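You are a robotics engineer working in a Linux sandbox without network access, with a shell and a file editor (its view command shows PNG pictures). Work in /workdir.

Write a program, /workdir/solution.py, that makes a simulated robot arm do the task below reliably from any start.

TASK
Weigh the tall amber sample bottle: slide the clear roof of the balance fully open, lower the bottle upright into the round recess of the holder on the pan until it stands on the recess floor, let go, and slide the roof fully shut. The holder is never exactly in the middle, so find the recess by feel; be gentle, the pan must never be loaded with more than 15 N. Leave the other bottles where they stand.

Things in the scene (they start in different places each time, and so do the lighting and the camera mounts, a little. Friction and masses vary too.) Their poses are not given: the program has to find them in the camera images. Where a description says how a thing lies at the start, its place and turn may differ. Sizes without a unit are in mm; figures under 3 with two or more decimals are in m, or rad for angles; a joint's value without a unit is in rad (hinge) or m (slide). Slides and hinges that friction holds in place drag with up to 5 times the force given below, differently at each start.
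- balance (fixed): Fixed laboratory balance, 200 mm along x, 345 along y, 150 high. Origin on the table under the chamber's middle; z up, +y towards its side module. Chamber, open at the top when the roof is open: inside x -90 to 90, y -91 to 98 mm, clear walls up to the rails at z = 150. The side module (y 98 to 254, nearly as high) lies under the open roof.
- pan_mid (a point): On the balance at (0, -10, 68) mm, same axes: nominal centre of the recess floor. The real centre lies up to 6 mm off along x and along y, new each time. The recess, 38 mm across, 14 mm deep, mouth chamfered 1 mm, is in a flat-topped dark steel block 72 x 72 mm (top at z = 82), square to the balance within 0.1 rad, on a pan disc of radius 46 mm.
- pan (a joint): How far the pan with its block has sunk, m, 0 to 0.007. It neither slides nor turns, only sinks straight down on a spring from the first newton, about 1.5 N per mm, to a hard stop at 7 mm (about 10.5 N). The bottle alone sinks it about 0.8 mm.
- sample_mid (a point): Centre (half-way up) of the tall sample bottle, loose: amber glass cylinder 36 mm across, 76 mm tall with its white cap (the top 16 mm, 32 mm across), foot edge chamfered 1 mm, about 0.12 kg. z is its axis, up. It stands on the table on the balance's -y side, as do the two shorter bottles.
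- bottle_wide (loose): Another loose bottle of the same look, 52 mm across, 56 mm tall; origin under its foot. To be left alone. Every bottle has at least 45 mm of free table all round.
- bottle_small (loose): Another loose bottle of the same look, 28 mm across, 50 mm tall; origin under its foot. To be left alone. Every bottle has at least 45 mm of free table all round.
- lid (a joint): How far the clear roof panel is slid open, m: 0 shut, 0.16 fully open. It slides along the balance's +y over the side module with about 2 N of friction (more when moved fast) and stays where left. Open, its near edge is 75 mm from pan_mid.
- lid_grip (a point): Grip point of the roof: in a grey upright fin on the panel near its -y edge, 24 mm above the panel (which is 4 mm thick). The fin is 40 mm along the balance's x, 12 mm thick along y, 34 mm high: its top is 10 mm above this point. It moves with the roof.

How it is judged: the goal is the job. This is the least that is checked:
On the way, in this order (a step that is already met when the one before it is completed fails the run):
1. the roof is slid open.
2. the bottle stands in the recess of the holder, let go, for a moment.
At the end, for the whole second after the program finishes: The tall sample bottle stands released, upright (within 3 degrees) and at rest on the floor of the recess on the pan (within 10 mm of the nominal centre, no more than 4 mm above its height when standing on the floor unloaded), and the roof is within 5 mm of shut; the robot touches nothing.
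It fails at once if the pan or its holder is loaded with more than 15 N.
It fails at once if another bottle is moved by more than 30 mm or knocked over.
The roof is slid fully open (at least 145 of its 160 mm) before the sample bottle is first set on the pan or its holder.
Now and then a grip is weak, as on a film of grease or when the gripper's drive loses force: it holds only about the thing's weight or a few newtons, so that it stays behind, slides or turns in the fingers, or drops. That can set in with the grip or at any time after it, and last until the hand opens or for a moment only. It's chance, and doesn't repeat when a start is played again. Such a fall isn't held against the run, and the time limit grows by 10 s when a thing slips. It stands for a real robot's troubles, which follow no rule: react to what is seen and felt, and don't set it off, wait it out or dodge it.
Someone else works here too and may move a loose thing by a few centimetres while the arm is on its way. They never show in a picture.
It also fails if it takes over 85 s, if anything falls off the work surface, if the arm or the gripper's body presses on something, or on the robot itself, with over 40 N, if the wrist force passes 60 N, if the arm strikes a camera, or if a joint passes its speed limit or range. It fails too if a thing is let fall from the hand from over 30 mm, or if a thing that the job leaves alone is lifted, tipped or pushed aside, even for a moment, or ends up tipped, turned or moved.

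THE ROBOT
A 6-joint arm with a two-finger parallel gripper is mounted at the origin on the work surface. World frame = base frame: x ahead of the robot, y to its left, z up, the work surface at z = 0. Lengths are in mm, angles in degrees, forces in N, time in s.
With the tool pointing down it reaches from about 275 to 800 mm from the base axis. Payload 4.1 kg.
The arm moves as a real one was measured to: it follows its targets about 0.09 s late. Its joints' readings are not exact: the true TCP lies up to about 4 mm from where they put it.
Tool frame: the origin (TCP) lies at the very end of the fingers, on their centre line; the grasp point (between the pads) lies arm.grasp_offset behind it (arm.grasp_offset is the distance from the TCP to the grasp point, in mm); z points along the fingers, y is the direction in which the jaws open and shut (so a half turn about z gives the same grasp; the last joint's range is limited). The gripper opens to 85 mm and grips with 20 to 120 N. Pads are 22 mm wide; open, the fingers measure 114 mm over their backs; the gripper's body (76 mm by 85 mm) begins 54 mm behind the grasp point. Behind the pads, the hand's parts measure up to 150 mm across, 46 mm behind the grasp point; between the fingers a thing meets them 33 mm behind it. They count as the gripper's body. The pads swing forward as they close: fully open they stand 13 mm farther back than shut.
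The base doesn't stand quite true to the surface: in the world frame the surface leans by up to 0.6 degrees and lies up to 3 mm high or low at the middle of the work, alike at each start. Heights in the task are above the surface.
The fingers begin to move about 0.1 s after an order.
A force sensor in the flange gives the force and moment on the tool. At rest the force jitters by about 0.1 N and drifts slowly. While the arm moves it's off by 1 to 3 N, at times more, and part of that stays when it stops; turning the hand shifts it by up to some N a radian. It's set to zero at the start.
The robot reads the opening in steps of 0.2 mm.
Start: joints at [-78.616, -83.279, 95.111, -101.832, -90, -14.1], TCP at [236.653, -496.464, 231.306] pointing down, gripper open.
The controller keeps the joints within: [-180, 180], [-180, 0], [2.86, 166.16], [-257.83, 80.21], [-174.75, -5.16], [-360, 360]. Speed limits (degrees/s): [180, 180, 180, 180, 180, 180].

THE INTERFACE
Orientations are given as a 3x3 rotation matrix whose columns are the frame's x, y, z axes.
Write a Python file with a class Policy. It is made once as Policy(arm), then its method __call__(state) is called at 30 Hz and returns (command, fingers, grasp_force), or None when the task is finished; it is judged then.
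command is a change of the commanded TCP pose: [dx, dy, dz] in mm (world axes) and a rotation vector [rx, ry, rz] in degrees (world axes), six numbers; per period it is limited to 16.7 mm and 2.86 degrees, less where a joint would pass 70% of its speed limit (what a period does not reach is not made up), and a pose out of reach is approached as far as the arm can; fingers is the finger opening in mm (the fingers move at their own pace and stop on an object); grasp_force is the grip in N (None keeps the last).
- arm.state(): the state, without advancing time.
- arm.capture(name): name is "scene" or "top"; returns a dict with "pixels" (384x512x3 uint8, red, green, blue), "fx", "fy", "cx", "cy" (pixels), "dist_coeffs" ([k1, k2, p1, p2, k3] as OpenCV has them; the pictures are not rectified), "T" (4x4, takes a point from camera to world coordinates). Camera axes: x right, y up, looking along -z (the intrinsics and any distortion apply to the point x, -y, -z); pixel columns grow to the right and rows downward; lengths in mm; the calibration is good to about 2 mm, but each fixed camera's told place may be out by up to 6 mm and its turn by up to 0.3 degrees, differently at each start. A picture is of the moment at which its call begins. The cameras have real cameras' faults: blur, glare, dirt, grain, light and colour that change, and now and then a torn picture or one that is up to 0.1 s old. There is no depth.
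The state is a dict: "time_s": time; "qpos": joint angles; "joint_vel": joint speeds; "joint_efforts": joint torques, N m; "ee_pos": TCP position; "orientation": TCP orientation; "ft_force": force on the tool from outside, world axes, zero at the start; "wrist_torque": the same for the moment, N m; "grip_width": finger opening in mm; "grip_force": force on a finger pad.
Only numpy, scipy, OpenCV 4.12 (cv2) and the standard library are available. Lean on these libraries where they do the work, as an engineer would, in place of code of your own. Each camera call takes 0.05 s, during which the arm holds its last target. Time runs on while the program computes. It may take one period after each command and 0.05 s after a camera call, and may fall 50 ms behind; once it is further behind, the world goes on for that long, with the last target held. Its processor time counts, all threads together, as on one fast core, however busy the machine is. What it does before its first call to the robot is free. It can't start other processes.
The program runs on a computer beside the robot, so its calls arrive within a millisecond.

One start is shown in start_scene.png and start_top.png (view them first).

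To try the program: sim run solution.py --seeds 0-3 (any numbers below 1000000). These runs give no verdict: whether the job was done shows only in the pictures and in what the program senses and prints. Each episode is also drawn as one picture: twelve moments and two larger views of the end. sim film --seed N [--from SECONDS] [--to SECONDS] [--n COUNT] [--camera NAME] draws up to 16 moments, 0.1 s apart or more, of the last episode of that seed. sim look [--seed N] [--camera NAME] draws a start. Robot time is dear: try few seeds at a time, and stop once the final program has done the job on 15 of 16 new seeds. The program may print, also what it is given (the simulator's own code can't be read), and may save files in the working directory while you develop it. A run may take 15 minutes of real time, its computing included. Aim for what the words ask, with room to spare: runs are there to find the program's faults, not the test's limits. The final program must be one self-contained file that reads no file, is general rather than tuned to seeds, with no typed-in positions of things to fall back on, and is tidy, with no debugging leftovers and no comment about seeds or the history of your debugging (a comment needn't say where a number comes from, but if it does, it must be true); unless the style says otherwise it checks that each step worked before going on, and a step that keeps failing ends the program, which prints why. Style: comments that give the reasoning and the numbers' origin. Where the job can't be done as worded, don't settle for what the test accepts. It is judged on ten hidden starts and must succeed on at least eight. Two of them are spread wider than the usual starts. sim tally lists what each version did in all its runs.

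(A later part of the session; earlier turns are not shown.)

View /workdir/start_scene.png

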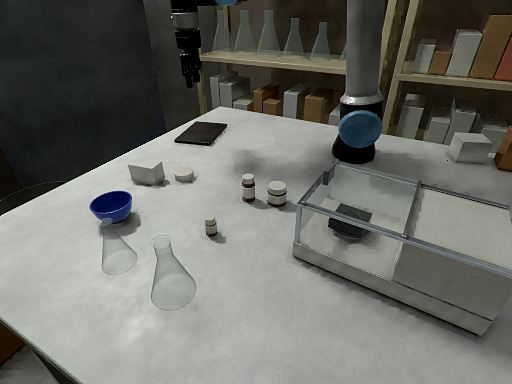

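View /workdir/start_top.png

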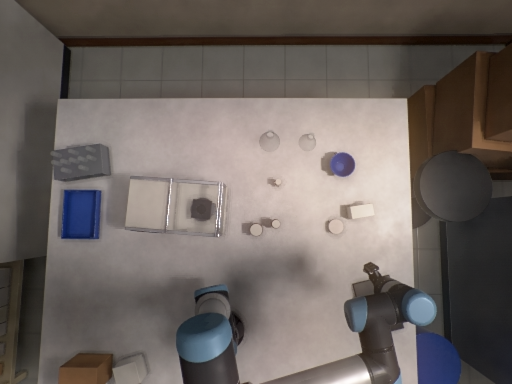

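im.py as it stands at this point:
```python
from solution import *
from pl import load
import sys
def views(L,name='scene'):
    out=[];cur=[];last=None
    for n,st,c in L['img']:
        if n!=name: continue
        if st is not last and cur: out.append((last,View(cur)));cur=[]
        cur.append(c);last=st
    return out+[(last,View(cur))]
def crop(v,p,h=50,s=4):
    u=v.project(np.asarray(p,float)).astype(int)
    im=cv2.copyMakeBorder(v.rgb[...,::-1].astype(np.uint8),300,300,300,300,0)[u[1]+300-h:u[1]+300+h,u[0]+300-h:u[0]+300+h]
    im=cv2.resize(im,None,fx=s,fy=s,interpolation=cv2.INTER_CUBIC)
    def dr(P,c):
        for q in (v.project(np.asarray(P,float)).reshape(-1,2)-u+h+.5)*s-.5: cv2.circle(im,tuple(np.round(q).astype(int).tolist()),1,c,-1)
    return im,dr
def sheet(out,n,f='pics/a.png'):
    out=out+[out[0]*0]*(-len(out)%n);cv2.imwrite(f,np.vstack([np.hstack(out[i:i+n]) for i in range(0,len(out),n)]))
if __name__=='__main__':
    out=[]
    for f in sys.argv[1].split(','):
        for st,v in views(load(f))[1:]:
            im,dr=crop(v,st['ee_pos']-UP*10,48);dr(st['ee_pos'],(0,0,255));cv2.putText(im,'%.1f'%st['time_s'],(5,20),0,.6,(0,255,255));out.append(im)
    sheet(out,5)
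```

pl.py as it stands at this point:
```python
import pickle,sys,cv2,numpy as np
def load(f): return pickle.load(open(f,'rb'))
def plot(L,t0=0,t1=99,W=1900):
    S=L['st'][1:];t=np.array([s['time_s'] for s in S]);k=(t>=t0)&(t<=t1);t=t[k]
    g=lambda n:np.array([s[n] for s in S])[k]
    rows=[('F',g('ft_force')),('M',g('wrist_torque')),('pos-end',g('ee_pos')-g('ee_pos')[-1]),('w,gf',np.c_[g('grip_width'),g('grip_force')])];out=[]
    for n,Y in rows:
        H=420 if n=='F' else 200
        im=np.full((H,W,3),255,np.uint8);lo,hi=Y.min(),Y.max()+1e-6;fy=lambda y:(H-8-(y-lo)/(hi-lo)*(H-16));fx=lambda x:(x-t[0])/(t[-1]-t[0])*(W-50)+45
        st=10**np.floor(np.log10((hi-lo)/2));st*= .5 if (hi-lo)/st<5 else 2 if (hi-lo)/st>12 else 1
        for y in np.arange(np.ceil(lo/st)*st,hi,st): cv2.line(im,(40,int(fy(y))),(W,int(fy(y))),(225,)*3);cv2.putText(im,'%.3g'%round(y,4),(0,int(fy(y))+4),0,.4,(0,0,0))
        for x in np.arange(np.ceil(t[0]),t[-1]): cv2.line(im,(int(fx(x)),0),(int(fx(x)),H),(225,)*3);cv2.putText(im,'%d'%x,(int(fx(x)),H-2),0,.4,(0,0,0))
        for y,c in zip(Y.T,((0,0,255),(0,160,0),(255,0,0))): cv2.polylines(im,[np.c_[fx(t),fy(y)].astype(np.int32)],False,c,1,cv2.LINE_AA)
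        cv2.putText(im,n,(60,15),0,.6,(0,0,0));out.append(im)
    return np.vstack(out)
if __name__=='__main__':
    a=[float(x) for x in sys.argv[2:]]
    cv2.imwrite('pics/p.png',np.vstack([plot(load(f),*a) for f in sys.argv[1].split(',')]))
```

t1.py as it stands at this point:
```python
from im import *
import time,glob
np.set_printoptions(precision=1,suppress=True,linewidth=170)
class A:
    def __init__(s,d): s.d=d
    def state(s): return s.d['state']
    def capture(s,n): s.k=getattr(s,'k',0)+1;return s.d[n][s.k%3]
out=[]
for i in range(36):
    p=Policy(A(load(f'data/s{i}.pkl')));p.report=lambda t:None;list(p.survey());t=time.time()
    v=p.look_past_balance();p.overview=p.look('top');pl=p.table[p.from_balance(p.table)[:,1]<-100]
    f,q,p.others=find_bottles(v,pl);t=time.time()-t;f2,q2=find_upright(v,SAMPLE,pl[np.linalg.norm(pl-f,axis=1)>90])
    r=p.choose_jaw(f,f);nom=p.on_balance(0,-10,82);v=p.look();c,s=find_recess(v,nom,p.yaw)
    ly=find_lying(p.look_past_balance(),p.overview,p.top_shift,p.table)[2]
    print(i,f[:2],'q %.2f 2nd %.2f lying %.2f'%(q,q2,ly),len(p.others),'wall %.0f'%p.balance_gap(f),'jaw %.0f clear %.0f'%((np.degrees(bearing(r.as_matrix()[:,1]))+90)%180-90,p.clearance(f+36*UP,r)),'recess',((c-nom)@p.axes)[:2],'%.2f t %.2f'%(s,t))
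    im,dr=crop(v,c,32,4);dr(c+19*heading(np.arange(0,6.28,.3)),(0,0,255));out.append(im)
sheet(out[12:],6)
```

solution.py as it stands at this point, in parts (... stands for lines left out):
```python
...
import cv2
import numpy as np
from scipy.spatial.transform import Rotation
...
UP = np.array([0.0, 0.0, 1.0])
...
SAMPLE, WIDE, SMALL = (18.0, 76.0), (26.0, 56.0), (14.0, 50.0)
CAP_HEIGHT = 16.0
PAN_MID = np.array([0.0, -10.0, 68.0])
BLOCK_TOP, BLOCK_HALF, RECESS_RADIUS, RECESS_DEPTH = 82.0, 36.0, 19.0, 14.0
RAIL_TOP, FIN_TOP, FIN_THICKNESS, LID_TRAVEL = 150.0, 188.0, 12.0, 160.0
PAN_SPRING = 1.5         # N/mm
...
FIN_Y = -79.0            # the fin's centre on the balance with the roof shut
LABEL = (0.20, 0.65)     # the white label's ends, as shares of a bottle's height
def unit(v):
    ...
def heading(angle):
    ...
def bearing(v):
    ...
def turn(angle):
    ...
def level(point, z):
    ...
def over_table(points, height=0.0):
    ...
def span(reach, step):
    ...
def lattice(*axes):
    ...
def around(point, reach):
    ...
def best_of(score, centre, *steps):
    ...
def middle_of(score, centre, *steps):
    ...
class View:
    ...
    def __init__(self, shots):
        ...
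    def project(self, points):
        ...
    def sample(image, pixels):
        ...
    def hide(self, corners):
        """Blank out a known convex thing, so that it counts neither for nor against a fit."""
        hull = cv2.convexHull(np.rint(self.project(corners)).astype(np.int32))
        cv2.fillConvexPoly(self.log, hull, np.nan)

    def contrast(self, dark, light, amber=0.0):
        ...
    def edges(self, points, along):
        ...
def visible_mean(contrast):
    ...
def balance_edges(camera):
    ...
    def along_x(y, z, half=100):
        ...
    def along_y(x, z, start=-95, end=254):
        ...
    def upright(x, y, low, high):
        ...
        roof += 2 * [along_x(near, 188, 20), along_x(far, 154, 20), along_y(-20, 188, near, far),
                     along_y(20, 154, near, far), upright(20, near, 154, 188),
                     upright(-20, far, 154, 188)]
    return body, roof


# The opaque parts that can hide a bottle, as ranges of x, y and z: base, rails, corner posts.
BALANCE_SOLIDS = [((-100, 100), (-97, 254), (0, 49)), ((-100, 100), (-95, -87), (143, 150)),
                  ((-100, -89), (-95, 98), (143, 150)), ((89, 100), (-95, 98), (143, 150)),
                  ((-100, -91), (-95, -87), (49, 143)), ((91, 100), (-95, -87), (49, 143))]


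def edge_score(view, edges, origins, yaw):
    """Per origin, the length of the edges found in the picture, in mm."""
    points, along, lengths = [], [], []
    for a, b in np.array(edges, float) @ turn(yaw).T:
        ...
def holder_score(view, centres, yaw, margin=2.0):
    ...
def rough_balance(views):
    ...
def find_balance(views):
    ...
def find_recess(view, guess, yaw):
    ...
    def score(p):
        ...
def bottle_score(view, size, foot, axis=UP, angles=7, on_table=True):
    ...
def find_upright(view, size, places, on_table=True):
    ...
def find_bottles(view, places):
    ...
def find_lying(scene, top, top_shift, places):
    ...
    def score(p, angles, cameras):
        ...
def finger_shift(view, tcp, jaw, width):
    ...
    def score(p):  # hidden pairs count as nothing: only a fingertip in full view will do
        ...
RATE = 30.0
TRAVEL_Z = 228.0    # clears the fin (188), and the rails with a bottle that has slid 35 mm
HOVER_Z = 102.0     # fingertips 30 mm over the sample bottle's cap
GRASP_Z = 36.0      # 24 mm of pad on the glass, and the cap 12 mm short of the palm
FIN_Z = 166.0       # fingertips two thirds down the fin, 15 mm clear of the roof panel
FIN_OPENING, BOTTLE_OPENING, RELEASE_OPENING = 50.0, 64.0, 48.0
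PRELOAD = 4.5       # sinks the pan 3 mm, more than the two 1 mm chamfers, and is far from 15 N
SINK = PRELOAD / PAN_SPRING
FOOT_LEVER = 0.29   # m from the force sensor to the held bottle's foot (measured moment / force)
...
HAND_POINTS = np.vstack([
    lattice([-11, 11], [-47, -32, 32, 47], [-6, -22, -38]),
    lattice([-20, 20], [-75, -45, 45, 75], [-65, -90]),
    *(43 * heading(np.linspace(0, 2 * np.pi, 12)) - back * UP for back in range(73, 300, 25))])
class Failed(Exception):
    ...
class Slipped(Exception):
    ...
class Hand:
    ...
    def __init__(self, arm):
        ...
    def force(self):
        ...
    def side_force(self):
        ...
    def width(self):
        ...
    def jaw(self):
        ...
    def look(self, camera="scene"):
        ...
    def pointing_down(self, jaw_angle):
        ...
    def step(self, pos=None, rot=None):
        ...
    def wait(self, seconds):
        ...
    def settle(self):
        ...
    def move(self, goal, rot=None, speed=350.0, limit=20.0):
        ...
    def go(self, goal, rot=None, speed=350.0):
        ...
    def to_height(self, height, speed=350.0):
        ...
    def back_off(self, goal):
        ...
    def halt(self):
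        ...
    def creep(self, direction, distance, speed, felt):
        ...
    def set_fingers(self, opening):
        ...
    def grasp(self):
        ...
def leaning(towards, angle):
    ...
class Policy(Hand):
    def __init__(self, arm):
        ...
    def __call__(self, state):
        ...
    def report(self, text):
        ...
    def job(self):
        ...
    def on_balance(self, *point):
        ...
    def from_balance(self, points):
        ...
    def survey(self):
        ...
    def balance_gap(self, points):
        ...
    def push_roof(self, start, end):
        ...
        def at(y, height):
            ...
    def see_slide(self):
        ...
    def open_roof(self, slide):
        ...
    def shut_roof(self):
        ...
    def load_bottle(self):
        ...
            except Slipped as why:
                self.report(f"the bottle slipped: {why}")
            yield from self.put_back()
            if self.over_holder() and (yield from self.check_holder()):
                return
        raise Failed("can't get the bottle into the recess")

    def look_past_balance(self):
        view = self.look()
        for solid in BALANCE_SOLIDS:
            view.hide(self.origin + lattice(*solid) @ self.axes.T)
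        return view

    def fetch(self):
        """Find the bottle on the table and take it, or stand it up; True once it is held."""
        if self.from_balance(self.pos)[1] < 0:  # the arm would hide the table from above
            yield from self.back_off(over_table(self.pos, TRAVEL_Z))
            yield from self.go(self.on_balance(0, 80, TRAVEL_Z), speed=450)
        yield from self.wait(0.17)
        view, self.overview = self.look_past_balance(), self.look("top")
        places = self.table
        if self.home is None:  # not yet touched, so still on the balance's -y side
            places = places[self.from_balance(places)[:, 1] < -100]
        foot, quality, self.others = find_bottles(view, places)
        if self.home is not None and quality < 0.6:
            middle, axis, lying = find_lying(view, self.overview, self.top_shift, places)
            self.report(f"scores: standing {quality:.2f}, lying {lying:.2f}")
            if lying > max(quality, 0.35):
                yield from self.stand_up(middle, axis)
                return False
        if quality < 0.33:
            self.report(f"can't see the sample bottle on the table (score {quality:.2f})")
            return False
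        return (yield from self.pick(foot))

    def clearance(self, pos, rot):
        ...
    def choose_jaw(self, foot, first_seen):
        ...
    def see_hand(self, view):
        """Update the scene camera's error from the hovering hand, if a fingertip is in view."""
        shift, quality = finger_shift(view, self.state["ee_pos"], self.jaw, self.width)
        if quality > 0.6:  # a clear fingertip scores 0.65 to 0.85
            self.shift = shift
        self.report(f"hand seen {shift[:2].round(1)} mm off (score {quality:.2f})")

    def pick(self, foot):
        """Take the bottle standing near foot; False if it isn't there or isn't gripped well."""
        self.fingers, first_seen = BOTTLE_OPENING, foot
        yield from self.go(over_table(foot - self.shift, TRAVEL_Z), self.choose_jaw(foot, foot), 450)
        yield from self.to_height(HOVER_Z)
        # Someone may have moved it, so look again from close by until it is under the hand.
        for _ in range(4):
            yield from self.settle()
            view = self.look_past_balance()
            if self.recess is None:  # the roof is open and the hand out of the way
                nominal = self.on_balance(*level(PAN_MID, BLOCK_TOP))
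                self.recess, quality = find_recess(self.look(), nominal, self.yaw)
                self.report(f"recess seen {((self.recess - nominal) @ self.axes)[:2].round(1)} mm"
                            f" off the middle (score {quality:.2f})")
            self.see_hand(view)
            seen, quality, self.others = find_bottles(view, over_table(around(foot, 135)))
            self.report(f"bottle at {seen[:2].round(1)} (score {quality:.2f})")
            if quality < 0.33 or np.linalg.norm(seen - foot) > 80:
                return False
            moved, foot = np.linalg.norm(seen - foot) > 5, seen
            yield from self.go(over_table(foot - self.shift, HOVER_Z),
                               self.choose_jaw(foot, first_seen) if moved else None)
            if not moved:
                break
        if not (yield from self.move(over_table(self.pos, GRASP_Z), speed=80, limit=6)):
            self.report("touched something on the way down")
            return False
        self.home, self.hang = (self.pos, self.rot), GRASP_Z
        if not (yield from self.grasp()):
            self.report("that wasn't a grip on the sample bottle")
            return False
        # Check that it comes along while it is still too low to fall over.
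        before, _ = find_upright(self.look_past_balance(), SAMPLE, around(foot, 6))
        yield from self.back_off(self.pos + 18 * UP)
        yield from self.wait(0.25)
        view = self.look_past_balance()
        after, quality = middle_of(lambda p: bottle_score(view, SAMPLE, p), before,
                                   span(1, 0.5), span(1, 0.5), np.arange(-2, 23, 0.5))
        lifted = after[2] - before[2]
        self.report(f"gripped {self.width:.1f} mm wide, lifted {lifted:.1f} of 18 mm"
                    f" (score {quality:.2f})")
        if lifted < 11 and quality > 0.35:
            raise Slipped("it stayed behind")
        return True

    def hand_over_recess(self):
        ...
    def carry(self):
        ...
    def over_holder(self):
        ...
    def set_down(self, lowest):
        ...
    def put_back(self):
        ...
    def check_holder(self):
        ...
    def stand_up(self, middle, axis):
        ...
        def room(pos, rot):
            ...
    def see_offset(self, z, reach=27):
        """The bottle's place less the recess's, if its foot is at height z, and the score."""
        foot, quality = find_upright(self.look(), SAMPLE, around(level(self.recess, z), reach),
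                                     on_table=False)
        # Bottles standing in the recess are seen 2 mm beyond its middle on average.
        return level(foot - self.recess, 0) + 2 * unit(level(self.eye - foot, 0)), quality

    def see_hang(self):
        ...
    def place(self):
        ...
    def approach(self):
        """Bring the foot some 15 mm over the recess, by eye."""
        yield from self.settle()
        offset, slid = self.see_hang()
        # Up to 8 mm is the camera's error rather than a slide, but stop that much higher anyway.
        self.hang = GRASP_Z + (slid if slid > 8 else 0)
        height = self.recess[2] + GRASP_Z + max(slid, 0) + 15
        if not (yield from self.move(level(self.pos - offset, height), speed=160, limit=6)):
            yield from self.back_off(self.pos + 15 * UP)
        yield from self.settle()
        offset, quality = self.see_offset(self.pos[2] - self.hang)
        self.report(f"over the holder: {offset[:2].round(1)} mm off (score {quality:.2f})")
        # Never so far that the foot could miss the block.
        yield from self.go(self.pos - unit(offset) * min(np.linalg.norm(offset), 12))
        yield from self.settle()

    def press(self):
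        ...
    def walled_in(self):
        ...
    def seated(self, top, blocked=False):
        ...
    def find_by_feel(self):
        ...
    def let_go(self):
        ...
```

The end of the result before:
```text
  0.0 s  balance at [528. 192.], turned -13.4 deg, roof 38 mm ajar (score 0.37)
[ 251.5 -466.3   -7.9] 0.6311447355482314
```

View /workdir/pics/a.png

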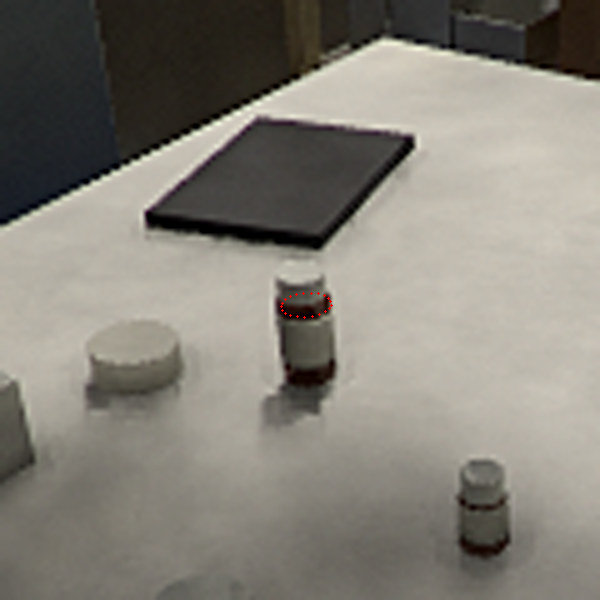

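```bash
cd /workdir; python3 - <<'E'
s=open('solution.py').read()
def rep(a,b):
    global s
    assert s.count(a)==1,a
    s=s.replace(a,b)
rep("        cv2.fillConvexPoly(self.log, hull, np.nan)\n","        cv2.fillConvexPoly(self.log, hull, np.nan)\n        cv2.fillConvexPoly(self.slope, hull, (0, 0))\n")
rep('''BALANCE_SOLIDS = [((-100, 100), (-97, 254), (0, 49)), ((-100, 100), (-95, -87), (143, 150)),
                  ((-100, -89), (-95, 98), (143, 150)), ((89, 100), (-95, 98), (143, 150)),
                  ((-100, -91), (-95, -87), (49, 143)), ((91, 100), (-95, -87), (49, 143))]''','''NEAR_RAIL = ((89, 100), (-95, 98), (143, 150))
BALANCE_SOLIDS = [((-100, 100), (-97, 254), (0, 49)), ((-100, 100), (-95, -87), (143, 150)),
                  ((-100, -89), (-95, 98), (143, 150)), NEAR_RAIL,
                  ((-100, -91), (-95, -87), (49, 143)), ((91, 100), (-95, -87), (49, 143))]''')
rep('''    def look_past_balance(self):
        view = self.look()
        for solid in BALANCE_SOLIDS:''','''    def look_past(self, *solids):
        """A scene view with these parts of the balance blanked out."""
        view = self.look()
        for solid in solids:''')
s=s.replace("look_past_balance()","look_past(*BALANCE_SOLIDS)")
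rep("find_recess(self.look(), nominal","find_recess(self.look_past(NEAR_RAIL), nominal")
rep('''        foot, quality = find_upright(self.look(), SAMPLE, around(level(self.recess, z), reach),
                                     on_table=False)''','''        foot, quality = find_upright(self.look_past(NEAR_RAIL), SAMPLE,
                                     around(level(self.recess, z), reach), on_table=False)''')
rep('''        """Update the scene camera's error from the hovering hand, if a fingertip is in view."""''','''        """Update the scene camera's error from the hovering hand, then blank the hand out."""''')
rep('''mm off (score {quality:.2f})")

    def pick''','''mm off (score {quality:.2f})")
        view.hide(self.pos + self.shift + self.rot.apply(HAND_POINTS))

    def pick''')
open('solution.py','w').write(s)
E
sed -i 's/look_past_balance()/look_past(*BALANCE_SOLIDS)/g; s/v=p.look();c,s/v=p.look_past(NEAR_RAIL);c,s/' t1.py; python3 t1.py | sed 's/.*recess//' | paste - - - -; cat solution.py dev.py > try.py; sim run try.py --seeds 16-18 | grep -v drawn;  sim run try.py --seeds 26 | grep -v drawn
```

```text
 [5.4 6.5] 0.73 t 0.34	 [-1.6 -1.1] 0.66 t 0.36	 [2.6 2.9] 0.80 t 0.29	 [-3.4 -2.4] 0.69 t 0.28
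 [ 4.5 -5.9] 0.57 t 0.27	 [-5.8 -0.8] 0.80 t 0.32	 [ 7.6 -0.4] 0.69 t 0.32	 [1.1 3.4] 0.90 t 0.30
 [ 6.  -3.3] 0.69 t 0.28	 [2.3 7.2] 0.63 t 0.32	 [ 0.4 -3.2] 0.73 t 0.25	 [-2.7  6.3] 0.77 t 0.30
 [-0.3 -2.5] 0.68 t 0.23	 [-5.6  7.6] 0.80 t 0.33	 [3.1 1.3] 0.63 t 0.21	 [ 1.8 -7.2] 0.81 t 0.23
 [ 4.1 -7. ] 0.66 t 0.21	 [-0.1 -0.1] 0.73 t 0.20	 [6.  3.7] 0.41 t 0.22	 [-3.3  3.6] 0.89 t 0.31
 [ 0.1 -8. ] 0.71 t 0.33	 [3.9 3.1] 0.72 t 0.31	 [-1.2  5.4] 0.72 t 0.28	 [6.2 5.4] 0.92 t 0.36
 [0.4 3.6] 0.58 t 0.23	 [-3.9 -5. ] 0.70 t 0.33	 [4.9 2.6] 0.51 t 0.22	 [ 6.6 -2.2] 0.83 t 0.29
 [-6.5  0.7] 0.75 t 0.27	 [-3.8 -4.5] 0.82 t 0.32	 [5.6 4.6] 0.63 t 0.33	 [ 4.6 -4.9] 0.48 t 0.29
 [3.5 5.4] 0.60 t 0.28	 [ 1.6 -2.3] 0.71 t 0.32	 [2.1 7. ] 0.73 t 0.28	 [-4.  -6.1] 0.55 t 0.22
seed 16: ran (32.95 s, 0.97 s of it while the program computed)
  peaks (forces smoothed over 0.04 s; joint_speed as a share of its limit): {'wrist_N': 12.58, 'joint_speed': 0.58}; upsets: ['sample was moved 20 mm at 1.9 s']
  printed:
    LOG logs/222268_11951.pkl
      0.0 s  balance at [611. -18.], turned -4.0 deg, roof 0 mm ajar (score 0.45)
      8.4 s  roof open, stop felt -6.4 mm from where it was seen
     11.5 s  recess seen [ 4.4 -7. ] mm off the middle (score 0.88)
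     11.5 s  hand seen [7.1 7.1] mm off (score 0.76)
     11.5 s  bottle at [ 497.4 -204.1] (score 0.54)
     14.6 s  gripped 34.0 mm wide, lifted 18.1 of 18 mm (score 0.42)
     17.3 s  over the balance: -3.3 mm sideways, 1.3 mm low (score 0.75)
     18.7 s  over the holder: [0.8 1.1] mm off (score 0.75)
     21.8 s  14.2 mm deep, seen [-1.4  0.6] mm from the floor's middle (score 0.67)
     24.4 s  let go, seen [-1.3 -0.1] mm from the floor's middle (score 0.73)
     31.4 s  roof shut after 161.0 mm
     31.6 s  done
seed 17: ran (32.75 s, 0.63 s of it while the program computed)
  peaks (forces smoothed over 0.04 s; joint_speed as a share of its limit): {'wrist_N': 13.36, 'joint_speed': 0.57}
  printed:
    LOG logs/222268_11955.pkl
      0.0 s  balance at [600. -18.], turned -3.4 deg, roof 28 mm ajar (score 0.49)
      8.2 s  roof open, stop felt +0.1 mm from where it was seen
     11.3 s  recess seen [-0.3 -0.3] mm off the middle (score 1.02)
     11.3 s  hand seen [ 0.5 -0.8] mm off (score 0.80)
     11.3 s  bottle at [ 464. -186.] (score 0.51)
     14.3 s  gripped 34.0 mm wide, lifted 16.4 of 18 mm (score 0.25)
     17.1 s  over the balance: 0.1 mm sideways, 0.6 mm low (score 0.69)
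     18.5 s  over the holder: [4.5 1.1] mm off (score 0.77)
     21.6 s  14.1 mm deep, seen [-0.5  0.1] mm from the floor's middle (score 0.80)
     24.2 s  let go, seen [-0.3 -0.2] mm from the floor's middle (score 0.80)
     31.2 s  roof shut after 161.0 mm
     31.4 s  done
seed 18: ran (34.85 s, 0.75 s of it while the program computed)
  peaks (forces smoothed over 0.04 s; joint_speed as a share of its limit): {'wrist_N': 19.14, 'joint_speed': 0.6}; upsets: ['sample was moved 35 mm at 10.4 s']
  printed:
    LOG logs/222268_11952.pkl
      0.0 s  balance at [446.  44.], turned -11.4 deg, roof 20 mm ajar (score 0.48)
      8.1 s  roof open, stop felt -2.0 mm from where it was seen
     11.3 s  recess seen [5.9 3.9] mm off the middle (score 0.57)
     11.3 s  hand seen [2.7 4.6] mm off (score 0.78)
     11.3 s  bottle at [ 428.6 -226.1] (score 0.73)
     12.4 s  hand seen [1.4 3.7] mm off (score 0.81)
     12.4 s  bottle at [ 428.7 -226.2] (score 0.73)
     15.2 s  gripped 34.2 mm wide, lifted 17.8 of 18 mm (score 0.38)
     18.3 s  over the balance: -2.4 mm sideways, 1.8 mm low (score 0.76)
     19.8 s  over the holder: [4.3 1.3] mm off (score 0.76)
     21.9 s  -0.3 mm deep, seen [-22.4  -3.3] mm from the floor's middle (score 0.65)
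     21.9 s  on the block, [-2.7  0.4] mm from the recess
     23.7 s  14.2 mm deep, seen [ 0.3 -0.7] mm from the floor's middle (score 0.52)
     26.2 s  let go, seen [-0.7 -1. ] mm from the floor's middle (score 0.55)
     33.4 s  roof shut after 161.3 mm
     33.5 s  done
3 run
seed 26: ran (33.15 s, 0.57 s of it while the program computed)
  peaks (forces smoothed over 0.04 s; joint_speed as a share of its limit): {'wrist_N': 22.56, 'joint_speed': 0.56}
  printed:
    LOG logs/222314_19097.pkl
      0.0 s  balance at [474. -23.], turned 6.6 deg, roof 20 mm ajar (score 0.44)
      7.8 s  roof open, stop felt -4.1 mm from where it was seen
     11.2 s  recess seen [3.4 1.9] mm off the middle (score 0.68)
     11.2 s  hand seen [2. 5.] mm off (score 0.82)
     11.2 s  bottle at [ 471.5 -171.1] (score 0.64)
     14.2 s  gripped 34.0 mm wide, lifted 18.4 of 18 mm (score 0.35)
     16.6 s  over the balance: 0.0 mm sideways, 1.4 mm low (score 0.74)
     18.0 s  over the holder: [3.1 1.5] mm off (score 0.75)
     20.1 s  -0.3 mm deep, seen [-21.6  -6. ] mm from the floor's middle (score 0.63)
     20.1 s  on the block, [-2.9 -0.4] mm from the recess
     22.0 s  14.3 mm deep, seen [-2.   3.6] mm from the floor's middle (score 0.54)
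     24.5 s  let go, seen [ 1.5 -1. ] mm from the floor's middle (score 0.59)
     31.6 s  roof shut after 161.2 mm
     31.9 s  done
1 run
```

```bash
cd /workdir; sed -i 's/if lifted < 11 and quality > 0.35:/if lifted < 11 and quality > 0.2:/' solution.py
cat > m_topple.py <<'E'

_Q=Policy
class Policy(_Q):
    staged=False
    def carry(s):
        if s.staged: return (yield from super().carry())
        s.staged=True;s.held_width=None
        rng=np.random.default_rng(int(abs(s.origin[0])))
        down=s.rot;yield from s.to_height(130)
        # lay it down at a free place: lean far past its tipping point with the foot at the table
        for _ in range(500):
            p=over_table(np.array([rng.uniform(400,600),rng.uniform(-330,-130),0]),30);side=np.cross(UP,s.jaw)*rng.choice([-1,1]);r=leaning(side,.7)*down
            if s.clearance(p,r)>35 and s.clearance(p+side*40,down)>35: break
        yield from s.go(level(p,130),r);yield from s.go(over_table(p,43),speed=80)
        yield from s.set_fingers(64);yield from s.back_off(s.pos+60*UP);yield from s.to_height(150);yield from s.go(s.pos,down)
        s.report('STAGED topple at %s toward %.0f'%(p.round(),np.degrees(bearing(side))))
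        raise Slipped('staged')
E
cat > m_slide.py <<'E'

_Q=Policy
class Policy(_Q):
    staged=False
    def carry(s):
        if not s.staged:
            s.staged=True;d=[14,31][int(s.origin[0])%2]
            yield from s.go(s.home[0],speed=40);yield from s.set_fingers(50);yield from s.go(s.pos+d*UP);yield from s.set_fingers(0);s.held_width=s.width
            s.report('STAGED slide %d width %.1f'%(d,s.width))
        yield from super().carry()
E
cat > m_askew.py <<'E'

_Q=Policy
class Policy(_Q):
    staged=False
    def find_by_feel(s):
        if s.staged: return (yield from super().find_by_feel())
        s.staged=True
        yield from s.go(s.pos+7*heading(s.origin[0]));yield from s.press();s.report('STAGED release on the rim');return True
E
cat solution.py dev.py m_topple.py > try.py; sim run try.py --seeds 19-21 | grep -v "hand seen"; cat solution.py dev.py m_slide.py > try.py; sim run try.py --seeds 22-23 | grep -v "hand seen"; cat solution.py dev.py m_askew.py > try.py; sim run try.py --seeds 24-25 | grep -v "hand seen"
```

```text
seed 19: ran (70.58 s, 2.07 s of it while the program computed)
  peaks (forces smoothed over 0.04 s; joint_speed as a share of its limit): {'wrist_N': 16.36, 'joint_speed': 0.67}
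  printed:
    LOG logs/222389_21661.pkl
      0.0 s  balance at [635. 133.], turned -11.4 deg, roof 12 mm ajar (score 0.45)
      9.2 s  roof open, stop felt +1.4 mm from where it was seen
     13.0 s  recess seen [-3.3  3.6] mm off the middle (score 1.13)
     13.0 s  bottle at [ 541.1 -325. ] (score 0.78)
     16.1 s  gripped 34.0 mm wide, lifted 19.8 of 18 mm (score 0.53)
     21.9 s  STAGED topple at [ 414. -219.   25.] toward -65
     21.9 s  the bottle slipped: staged
     25.1 s  scores: standing 0.43, lying 0.77
     25.1 s  it lies at [ 418. -243.], cap towards -66 deg
     47.6 s  bottle at [ 531.2 -323.7] (score 0.80)
     50.3 s  gripped 34.0 mm wide, lifted 17.4 of 18 mm (score 0.42)
     53.5 s  over the balance: -0.1 mm sideways, 0.1 mm low (score 0.71)
     54.9 s  over the holder: [ 2.4 -0.3] mm off (score 0.76)
     57.0 s  0.6 mm deep, seen [-13.3   0.4] mm from the floor's middle (score 0.79)
     57.0 s  on the block, [-0.   0.2] mm from the recess
     59.3 s  13.6 mm deep, seen [0.9 1.3] mm from the floor's middle (score 0.76)
     61.8 s  let go, seen [ 0.3 -0.2] mm from the floor's middle (score 0.84)
     69.0 s  roof shut after 161.0 mm
     69.2 s  done
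seed 20: ran (67.61 s, 1.77 s of it while the program computed)
  peaks (forces smoothed over 0.04 s; joint_speed as a share of its limit): {'wrist_N': 15.1, 'joint_speed': 0.7}; upsets: ['sample was moved 26 mm at 10.5 s']
  printed:
    LOG logs/222389_21663.pkl
      0.0 s  balance at [483. 171.], turned 0.6 deg, roof 25 mm ajar (score 0.40)
      8.6 s  roof open, stop felt +0.3 mm from where it was seen
     12.2 s  recess seen [-0.1 -7.2] mm off the middle (score 0.77)
     12.2 s  bottle at [ 487.8 -213.7] (score 0.79)
     13.7 s  bottle at [ 487.8 -213.7] (score 0.79)
     16.5 s  gripped 34.0 mm wide, lifted 18.3 of 18 mm (score 0.56)
     22.2 s  STAGED topple at [ 409. -147.   26.] toward -30
     22.2 s  the bottle slipped: staged
     25.1 s  scores: standing 0.40, lying 0.73
     25.1 s  it lies at [ 427. -163.], cap towards -32 deg
     46.1 s  bottle at [ 480.  -205.8] (score 0.78)
     48.9 s  gripped 34.0 mm wide, lifted 18.7 of 18 mm (score 0.46)
     51.6 s  over the balance: 0.6 mm sideways, 2.0 mm low (score 0.67)
     53.0 s  over the holder: [5.8 1. ] mm off (score 0.70)
     56.3 s  13.9 mm deep, seen [-3.7 -2.1] mm from the floor's middle (score 0.63)
     58.9 s  let go, seen [-3.  -0.9] mm from the floor's middle (score 0.77)
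     66.0 s  roof shut after 161.2 mm
     66.2 s  done
seed 21: ran (70.02 s, 1.83 s of it while the program computed)
  peaks (forces smoothed over 0.04 s; joint_speed as a share of its limit): {'wrist_N': 18.91, 'joint_speed': 0.6}
  printed:
    LOG logs/222389_21662.pkl
      0.0 s  balance at [503. 212.], turned -10.6 deg, roof 32 mm ajar (score 0.43)
      8.7 s  roof open, stop felt -1.1 mm from where it was seen
     12.6 s  recess seen [3.9 2.8] mm off the middle (score 0.85)
     12.6 s  bottle at [ 606.8 -290.1] (score 0.73)
     15.7 s  gripped 34.0 mm wide, lifted 16.6 of 18 mm (score 0.49)
     21.4 s  STAGED topple at [ 525. -298.   25.] toward -30
     21.4 s  the bottle slipped: staged
     24.9 s  scores: standing 0.22, lying 0.76
     24.9 s  it lies at [ 544. -316.], cap towards -30 deg
     47.7 s  bottle at [ 607.  -279.9] (score 0.74)
     50.4 s  gripped 34.0 mm wide, lifted 17.2 of 18 mm (score 0.54)
     53.6 s  over the balance: 3.9 mm sideways, -0.9 mm low (score 0.62)
     55.0 s  over the holder: [2.6 1.6] mm off (score 0.61)
     57.0 s  0.3 mm deep, seen [-16.8   3. ] mm from the floor's middle (score 0.59)
     57.0 s  on the block, [-0.9 -0.8] mm from the recess
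     58.7 s  13.1 mm deep, seen [-3.2 -1.5] mm from the floor's middle (score 0.45)
     61.4 s  let go, seen [-2.4  0.7] mm from the floor's middle (score 0.60)
     68.5 s  roof shut after 161.2 mm
     68.7 s  done
seed 19 drawn, picture: /workdir/pics/film_57_19.png
seed 20 drawn, picture: /workdir/pics/film_57_20.png
seed 21 drawn, picture: /workdir/pics/film_57_21.png
3 run
seed 22: ran (35.65 s, 0.77 s of it while the program computed)
  peaks (forces smoothed over 0.04 s; joint_speed as a share of its limit): {'wrist_N': 12.36, 'joint_speed': 0.35}
  printed:
    LOG logs/222467_396.pkl
      0.0 s  balance at [604. 132.], turned 4.6 deg, roof 0 mm ajar (score 0.45)
      8.9 s  roof open, stop felt -3.0 mm from where it was seen
     12.5 s  recess seen [-1.4  5.3] mm off the middle (score 0.85)
     12.5 s  bottle at [ 490.4 -276.7] (score 0.78)
     15.5 s  gripped 34.0 mm wide, lifted 17.6 of 18 mm (score 0.68)
     17.4 s  STAGED slide 14 width 32.9
     20.1 s  over the balance: -1.6 mm sideways, 18.5 mm low (score 0.72)
     21.4 s  over the holder: [2.7 0.8] mm off (score 0.74)
     24.6 s  18.2 mm deep, seen [1.5 0.2] mm from the floor's middle (score 0.64)
     27.1 s  let go, seen [1.3 0.3] mm from the floor's middle (score 0.76)
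     34.1 s  roof shut after 161.0 mm
     34.4 s  done
seed 23: ran (35.73 s, 1.12 s of it while the program computed)
  peaks (forces smoothed over 0.04 s; joint_speed as a share of its limit): {'wrist_N': 15.66, 'joint_speed': 0.49}; upsets: ['sample was moved 27 mm at 2.2 s']
  printed:
    LOG logs/222467_395.pkl
      0.0 s  balance at [685. 105.], turned -10.8 deg, roof 28 mm ajar (score 0.37)
      9.2 s  roof open, stop felt +1.7 mm from where it was seen
     12.5 s  recess seen [6.1 5.2] mm off the middle (score 1.17)
     12.5 s  bottle at [ 602.4 -184.1] (score 0.81)
     15.5 s  gripped 34.0 mm wide, lifted 18.4 of 18 mm (score 0.63)
     17.4 s  STAGED slide 14 width 33.1
     20.3 s  over the balance: 0.0 mm sideways, 16.4 mm low (score 0.71)
     21.6 s  over the holder: [2.3 0.6] mm off (score 0.82)
     24.7 s  16.7 mm deep, seen [1.1 0.4] mm from the floor's middle (score 0.79)
     27.1 s  let go, seen [0.6 0. ] mm from the floor's middle (score 0.85)
     34.2 s  roof shut after 161.1 mm
     34.4 s  done
seed 22 drawn, picture: /workdir/pics/film_59_22.png
seed 23 drawn, picture: /workdir/pics/film_59_23.png
2 run
seed 24: ran (79.47 s, 3.4 s of it while the program computed)
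  peaks (forces smoothed over 0.04 s; joint_speed as a share of its limit): {'wrist_N': 13.18, 'joint_speed': 0.57}; upsets: ['sample was moved 35 mm at 1.9 s']
  printed:
    LOG logs/222507_4879.pkl
      0.0 s  balance at [499.  22.], turned 0.6 deg, roof 28 mm ajar (score 0.53)
      8.2 s  roof open, stop felt -1.2 mm from where it was seen
     11.3 s  recess seen [-0.6  3.5] mm off the middle (score 0.74)
     11.3 s  bottle at [ 465.8 -190.1] (score 0.80)
     14.2 s  gripped 33.7 mm wide, lifted 11.4 of 18 mm (score 0.59)
     17.2 s  over the balance: 1.0 mm sideways, 5.8 mm low (score 0.73)
     18.6 s  over the holder: [8.6 2.3] mm off (score 0.71)
     21.0 s  STAGED release on the rim
     23.2 s  let go, seen [-21.9 -14.7] mm from the floor's middle (score 0.35)
     25.5 s  scores: standing 0.37, lying 0.23
     29.9 s  bottle at [ 192.5 -591.9] (score 0.35)
     32.8 s  that wasn't a grip on the sample bottle
     36.6 s  scores: standing 0.38, lying 0.24
     41.0 s  bottle at [ 191.3 -591.5] (score 0.37)
     43.9 s  that wasn't a grip on the sample bottle
     47.7 s  scores: standing 0.37, lying 0.26
     52.3 s  bottle at [ 193.2 -591.5] (score 0.36)
     55.2 s  that wasn't a grip on the sample bottle
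     59.0 s  scores: standing 0.37, lying 0.24
     63.7 s  bottle at [ 192.1 -591.9] (score 0.34)
     66.7 s  that wasn't a grip on the sample bottle
     70.5 s  scores: standing 0.37, lying 0.25
     75.2 s  bottle at [ 191.3 -590.7] (score 0.37)
     78.1 s  that wasn't a grip on the sample bottle
     78.1 s  giving up: can't get the bottle into the recess
seed 25: ran (35.13 s, 3.0 s of it while the program computed)
  peaks (forces smoothed over 0.04 s; joint_speed as a share of its limit): {'wrist_N': 17.7, 'joint_speed': 0.66}
  printed:
    LOG logs/222507_4878.pkl
      0.0 s  balance at [572. 121.], turned -3.8 deg, roof 0 mm ajar (score 0.46)
      9.0 s  roof open, stop felt +1.8 mm from where it was seen
     12.5 s  recess seen [-3.9 -5.3] mm off the middle (score 0.90)
     12.5 s  bottle at [ 364.8 -224.9] (score 0.71)
     15.5 s  gripped 34.0 mm wide, lifted 17.0 of 18 mm (score 0.57)
     18.4 s  over the balance: -3.0 mm sideways, 2.3 mm low (score 0.65)
     19.8 s  over the holder: [5.6 0.6] mm off (score 0.70)
     22.3 s  STAGED release on the rim
     24.6 s  let go, seen [-29.4 -23.9] mm from the floor's middle (score 0.30)
     26.8 s  scores: standing 0.36, lying 0.28
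     30.1 s  bottle at [371.1 221.1] (score 0.21)
     30.4 s  scores: standing 0.32, lying 0.26
     30.4 s  can't see the sample bottle on the table (score 0.32)
     31.2 s  scores: standing 0.32, lying 0.23
     31.2 s  can't see the sample bottle on the table (score 0.32)
     32.0 s  scores: standing 0.32, lying 0.26
     32.0 s  can't see the sample bottle on the table (score 0.32)
     32.9 s  scores: standing 0.32, lying 0.28
     32.9 s  can't see the sample bottle on the table (score 0.32)
     32.9 s  giving up: can't get the bottle into the recess
seed 24 drawn, picture: /workdir/pics/film_61_24.png
seed 25 drawn, picture: /workdir/pics/film_61_25.png
2 run
```

View /workdir/pics/film_61_24.png

View /workdir/pics/film_57_21.png

```bash
cd /workdir; cat > t9.py <<'E'
from im import *
out=[]
for f,c in(('logs/222507_4879.pkl',(499,15,100)),('logs/222507_4878.pkl',(570,105,100))):
    V=views(load(f))
    for st,v in V:
        if 13<st['time_s']<26: im,dr=crop(v,c if st['time_s']>16 else st['ee_pos'],36,4);cv2.putText(im,'%.1f'%st['time_s'],(5,20),0,.6,(0,255,255));out.append(im)
sheet(out,6)
E
python3 t9.py; python3 pl.py logs/222507_4879.pkl 12 24
```

View /workdir/pics/a.png

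View /workdir/pics/p.png

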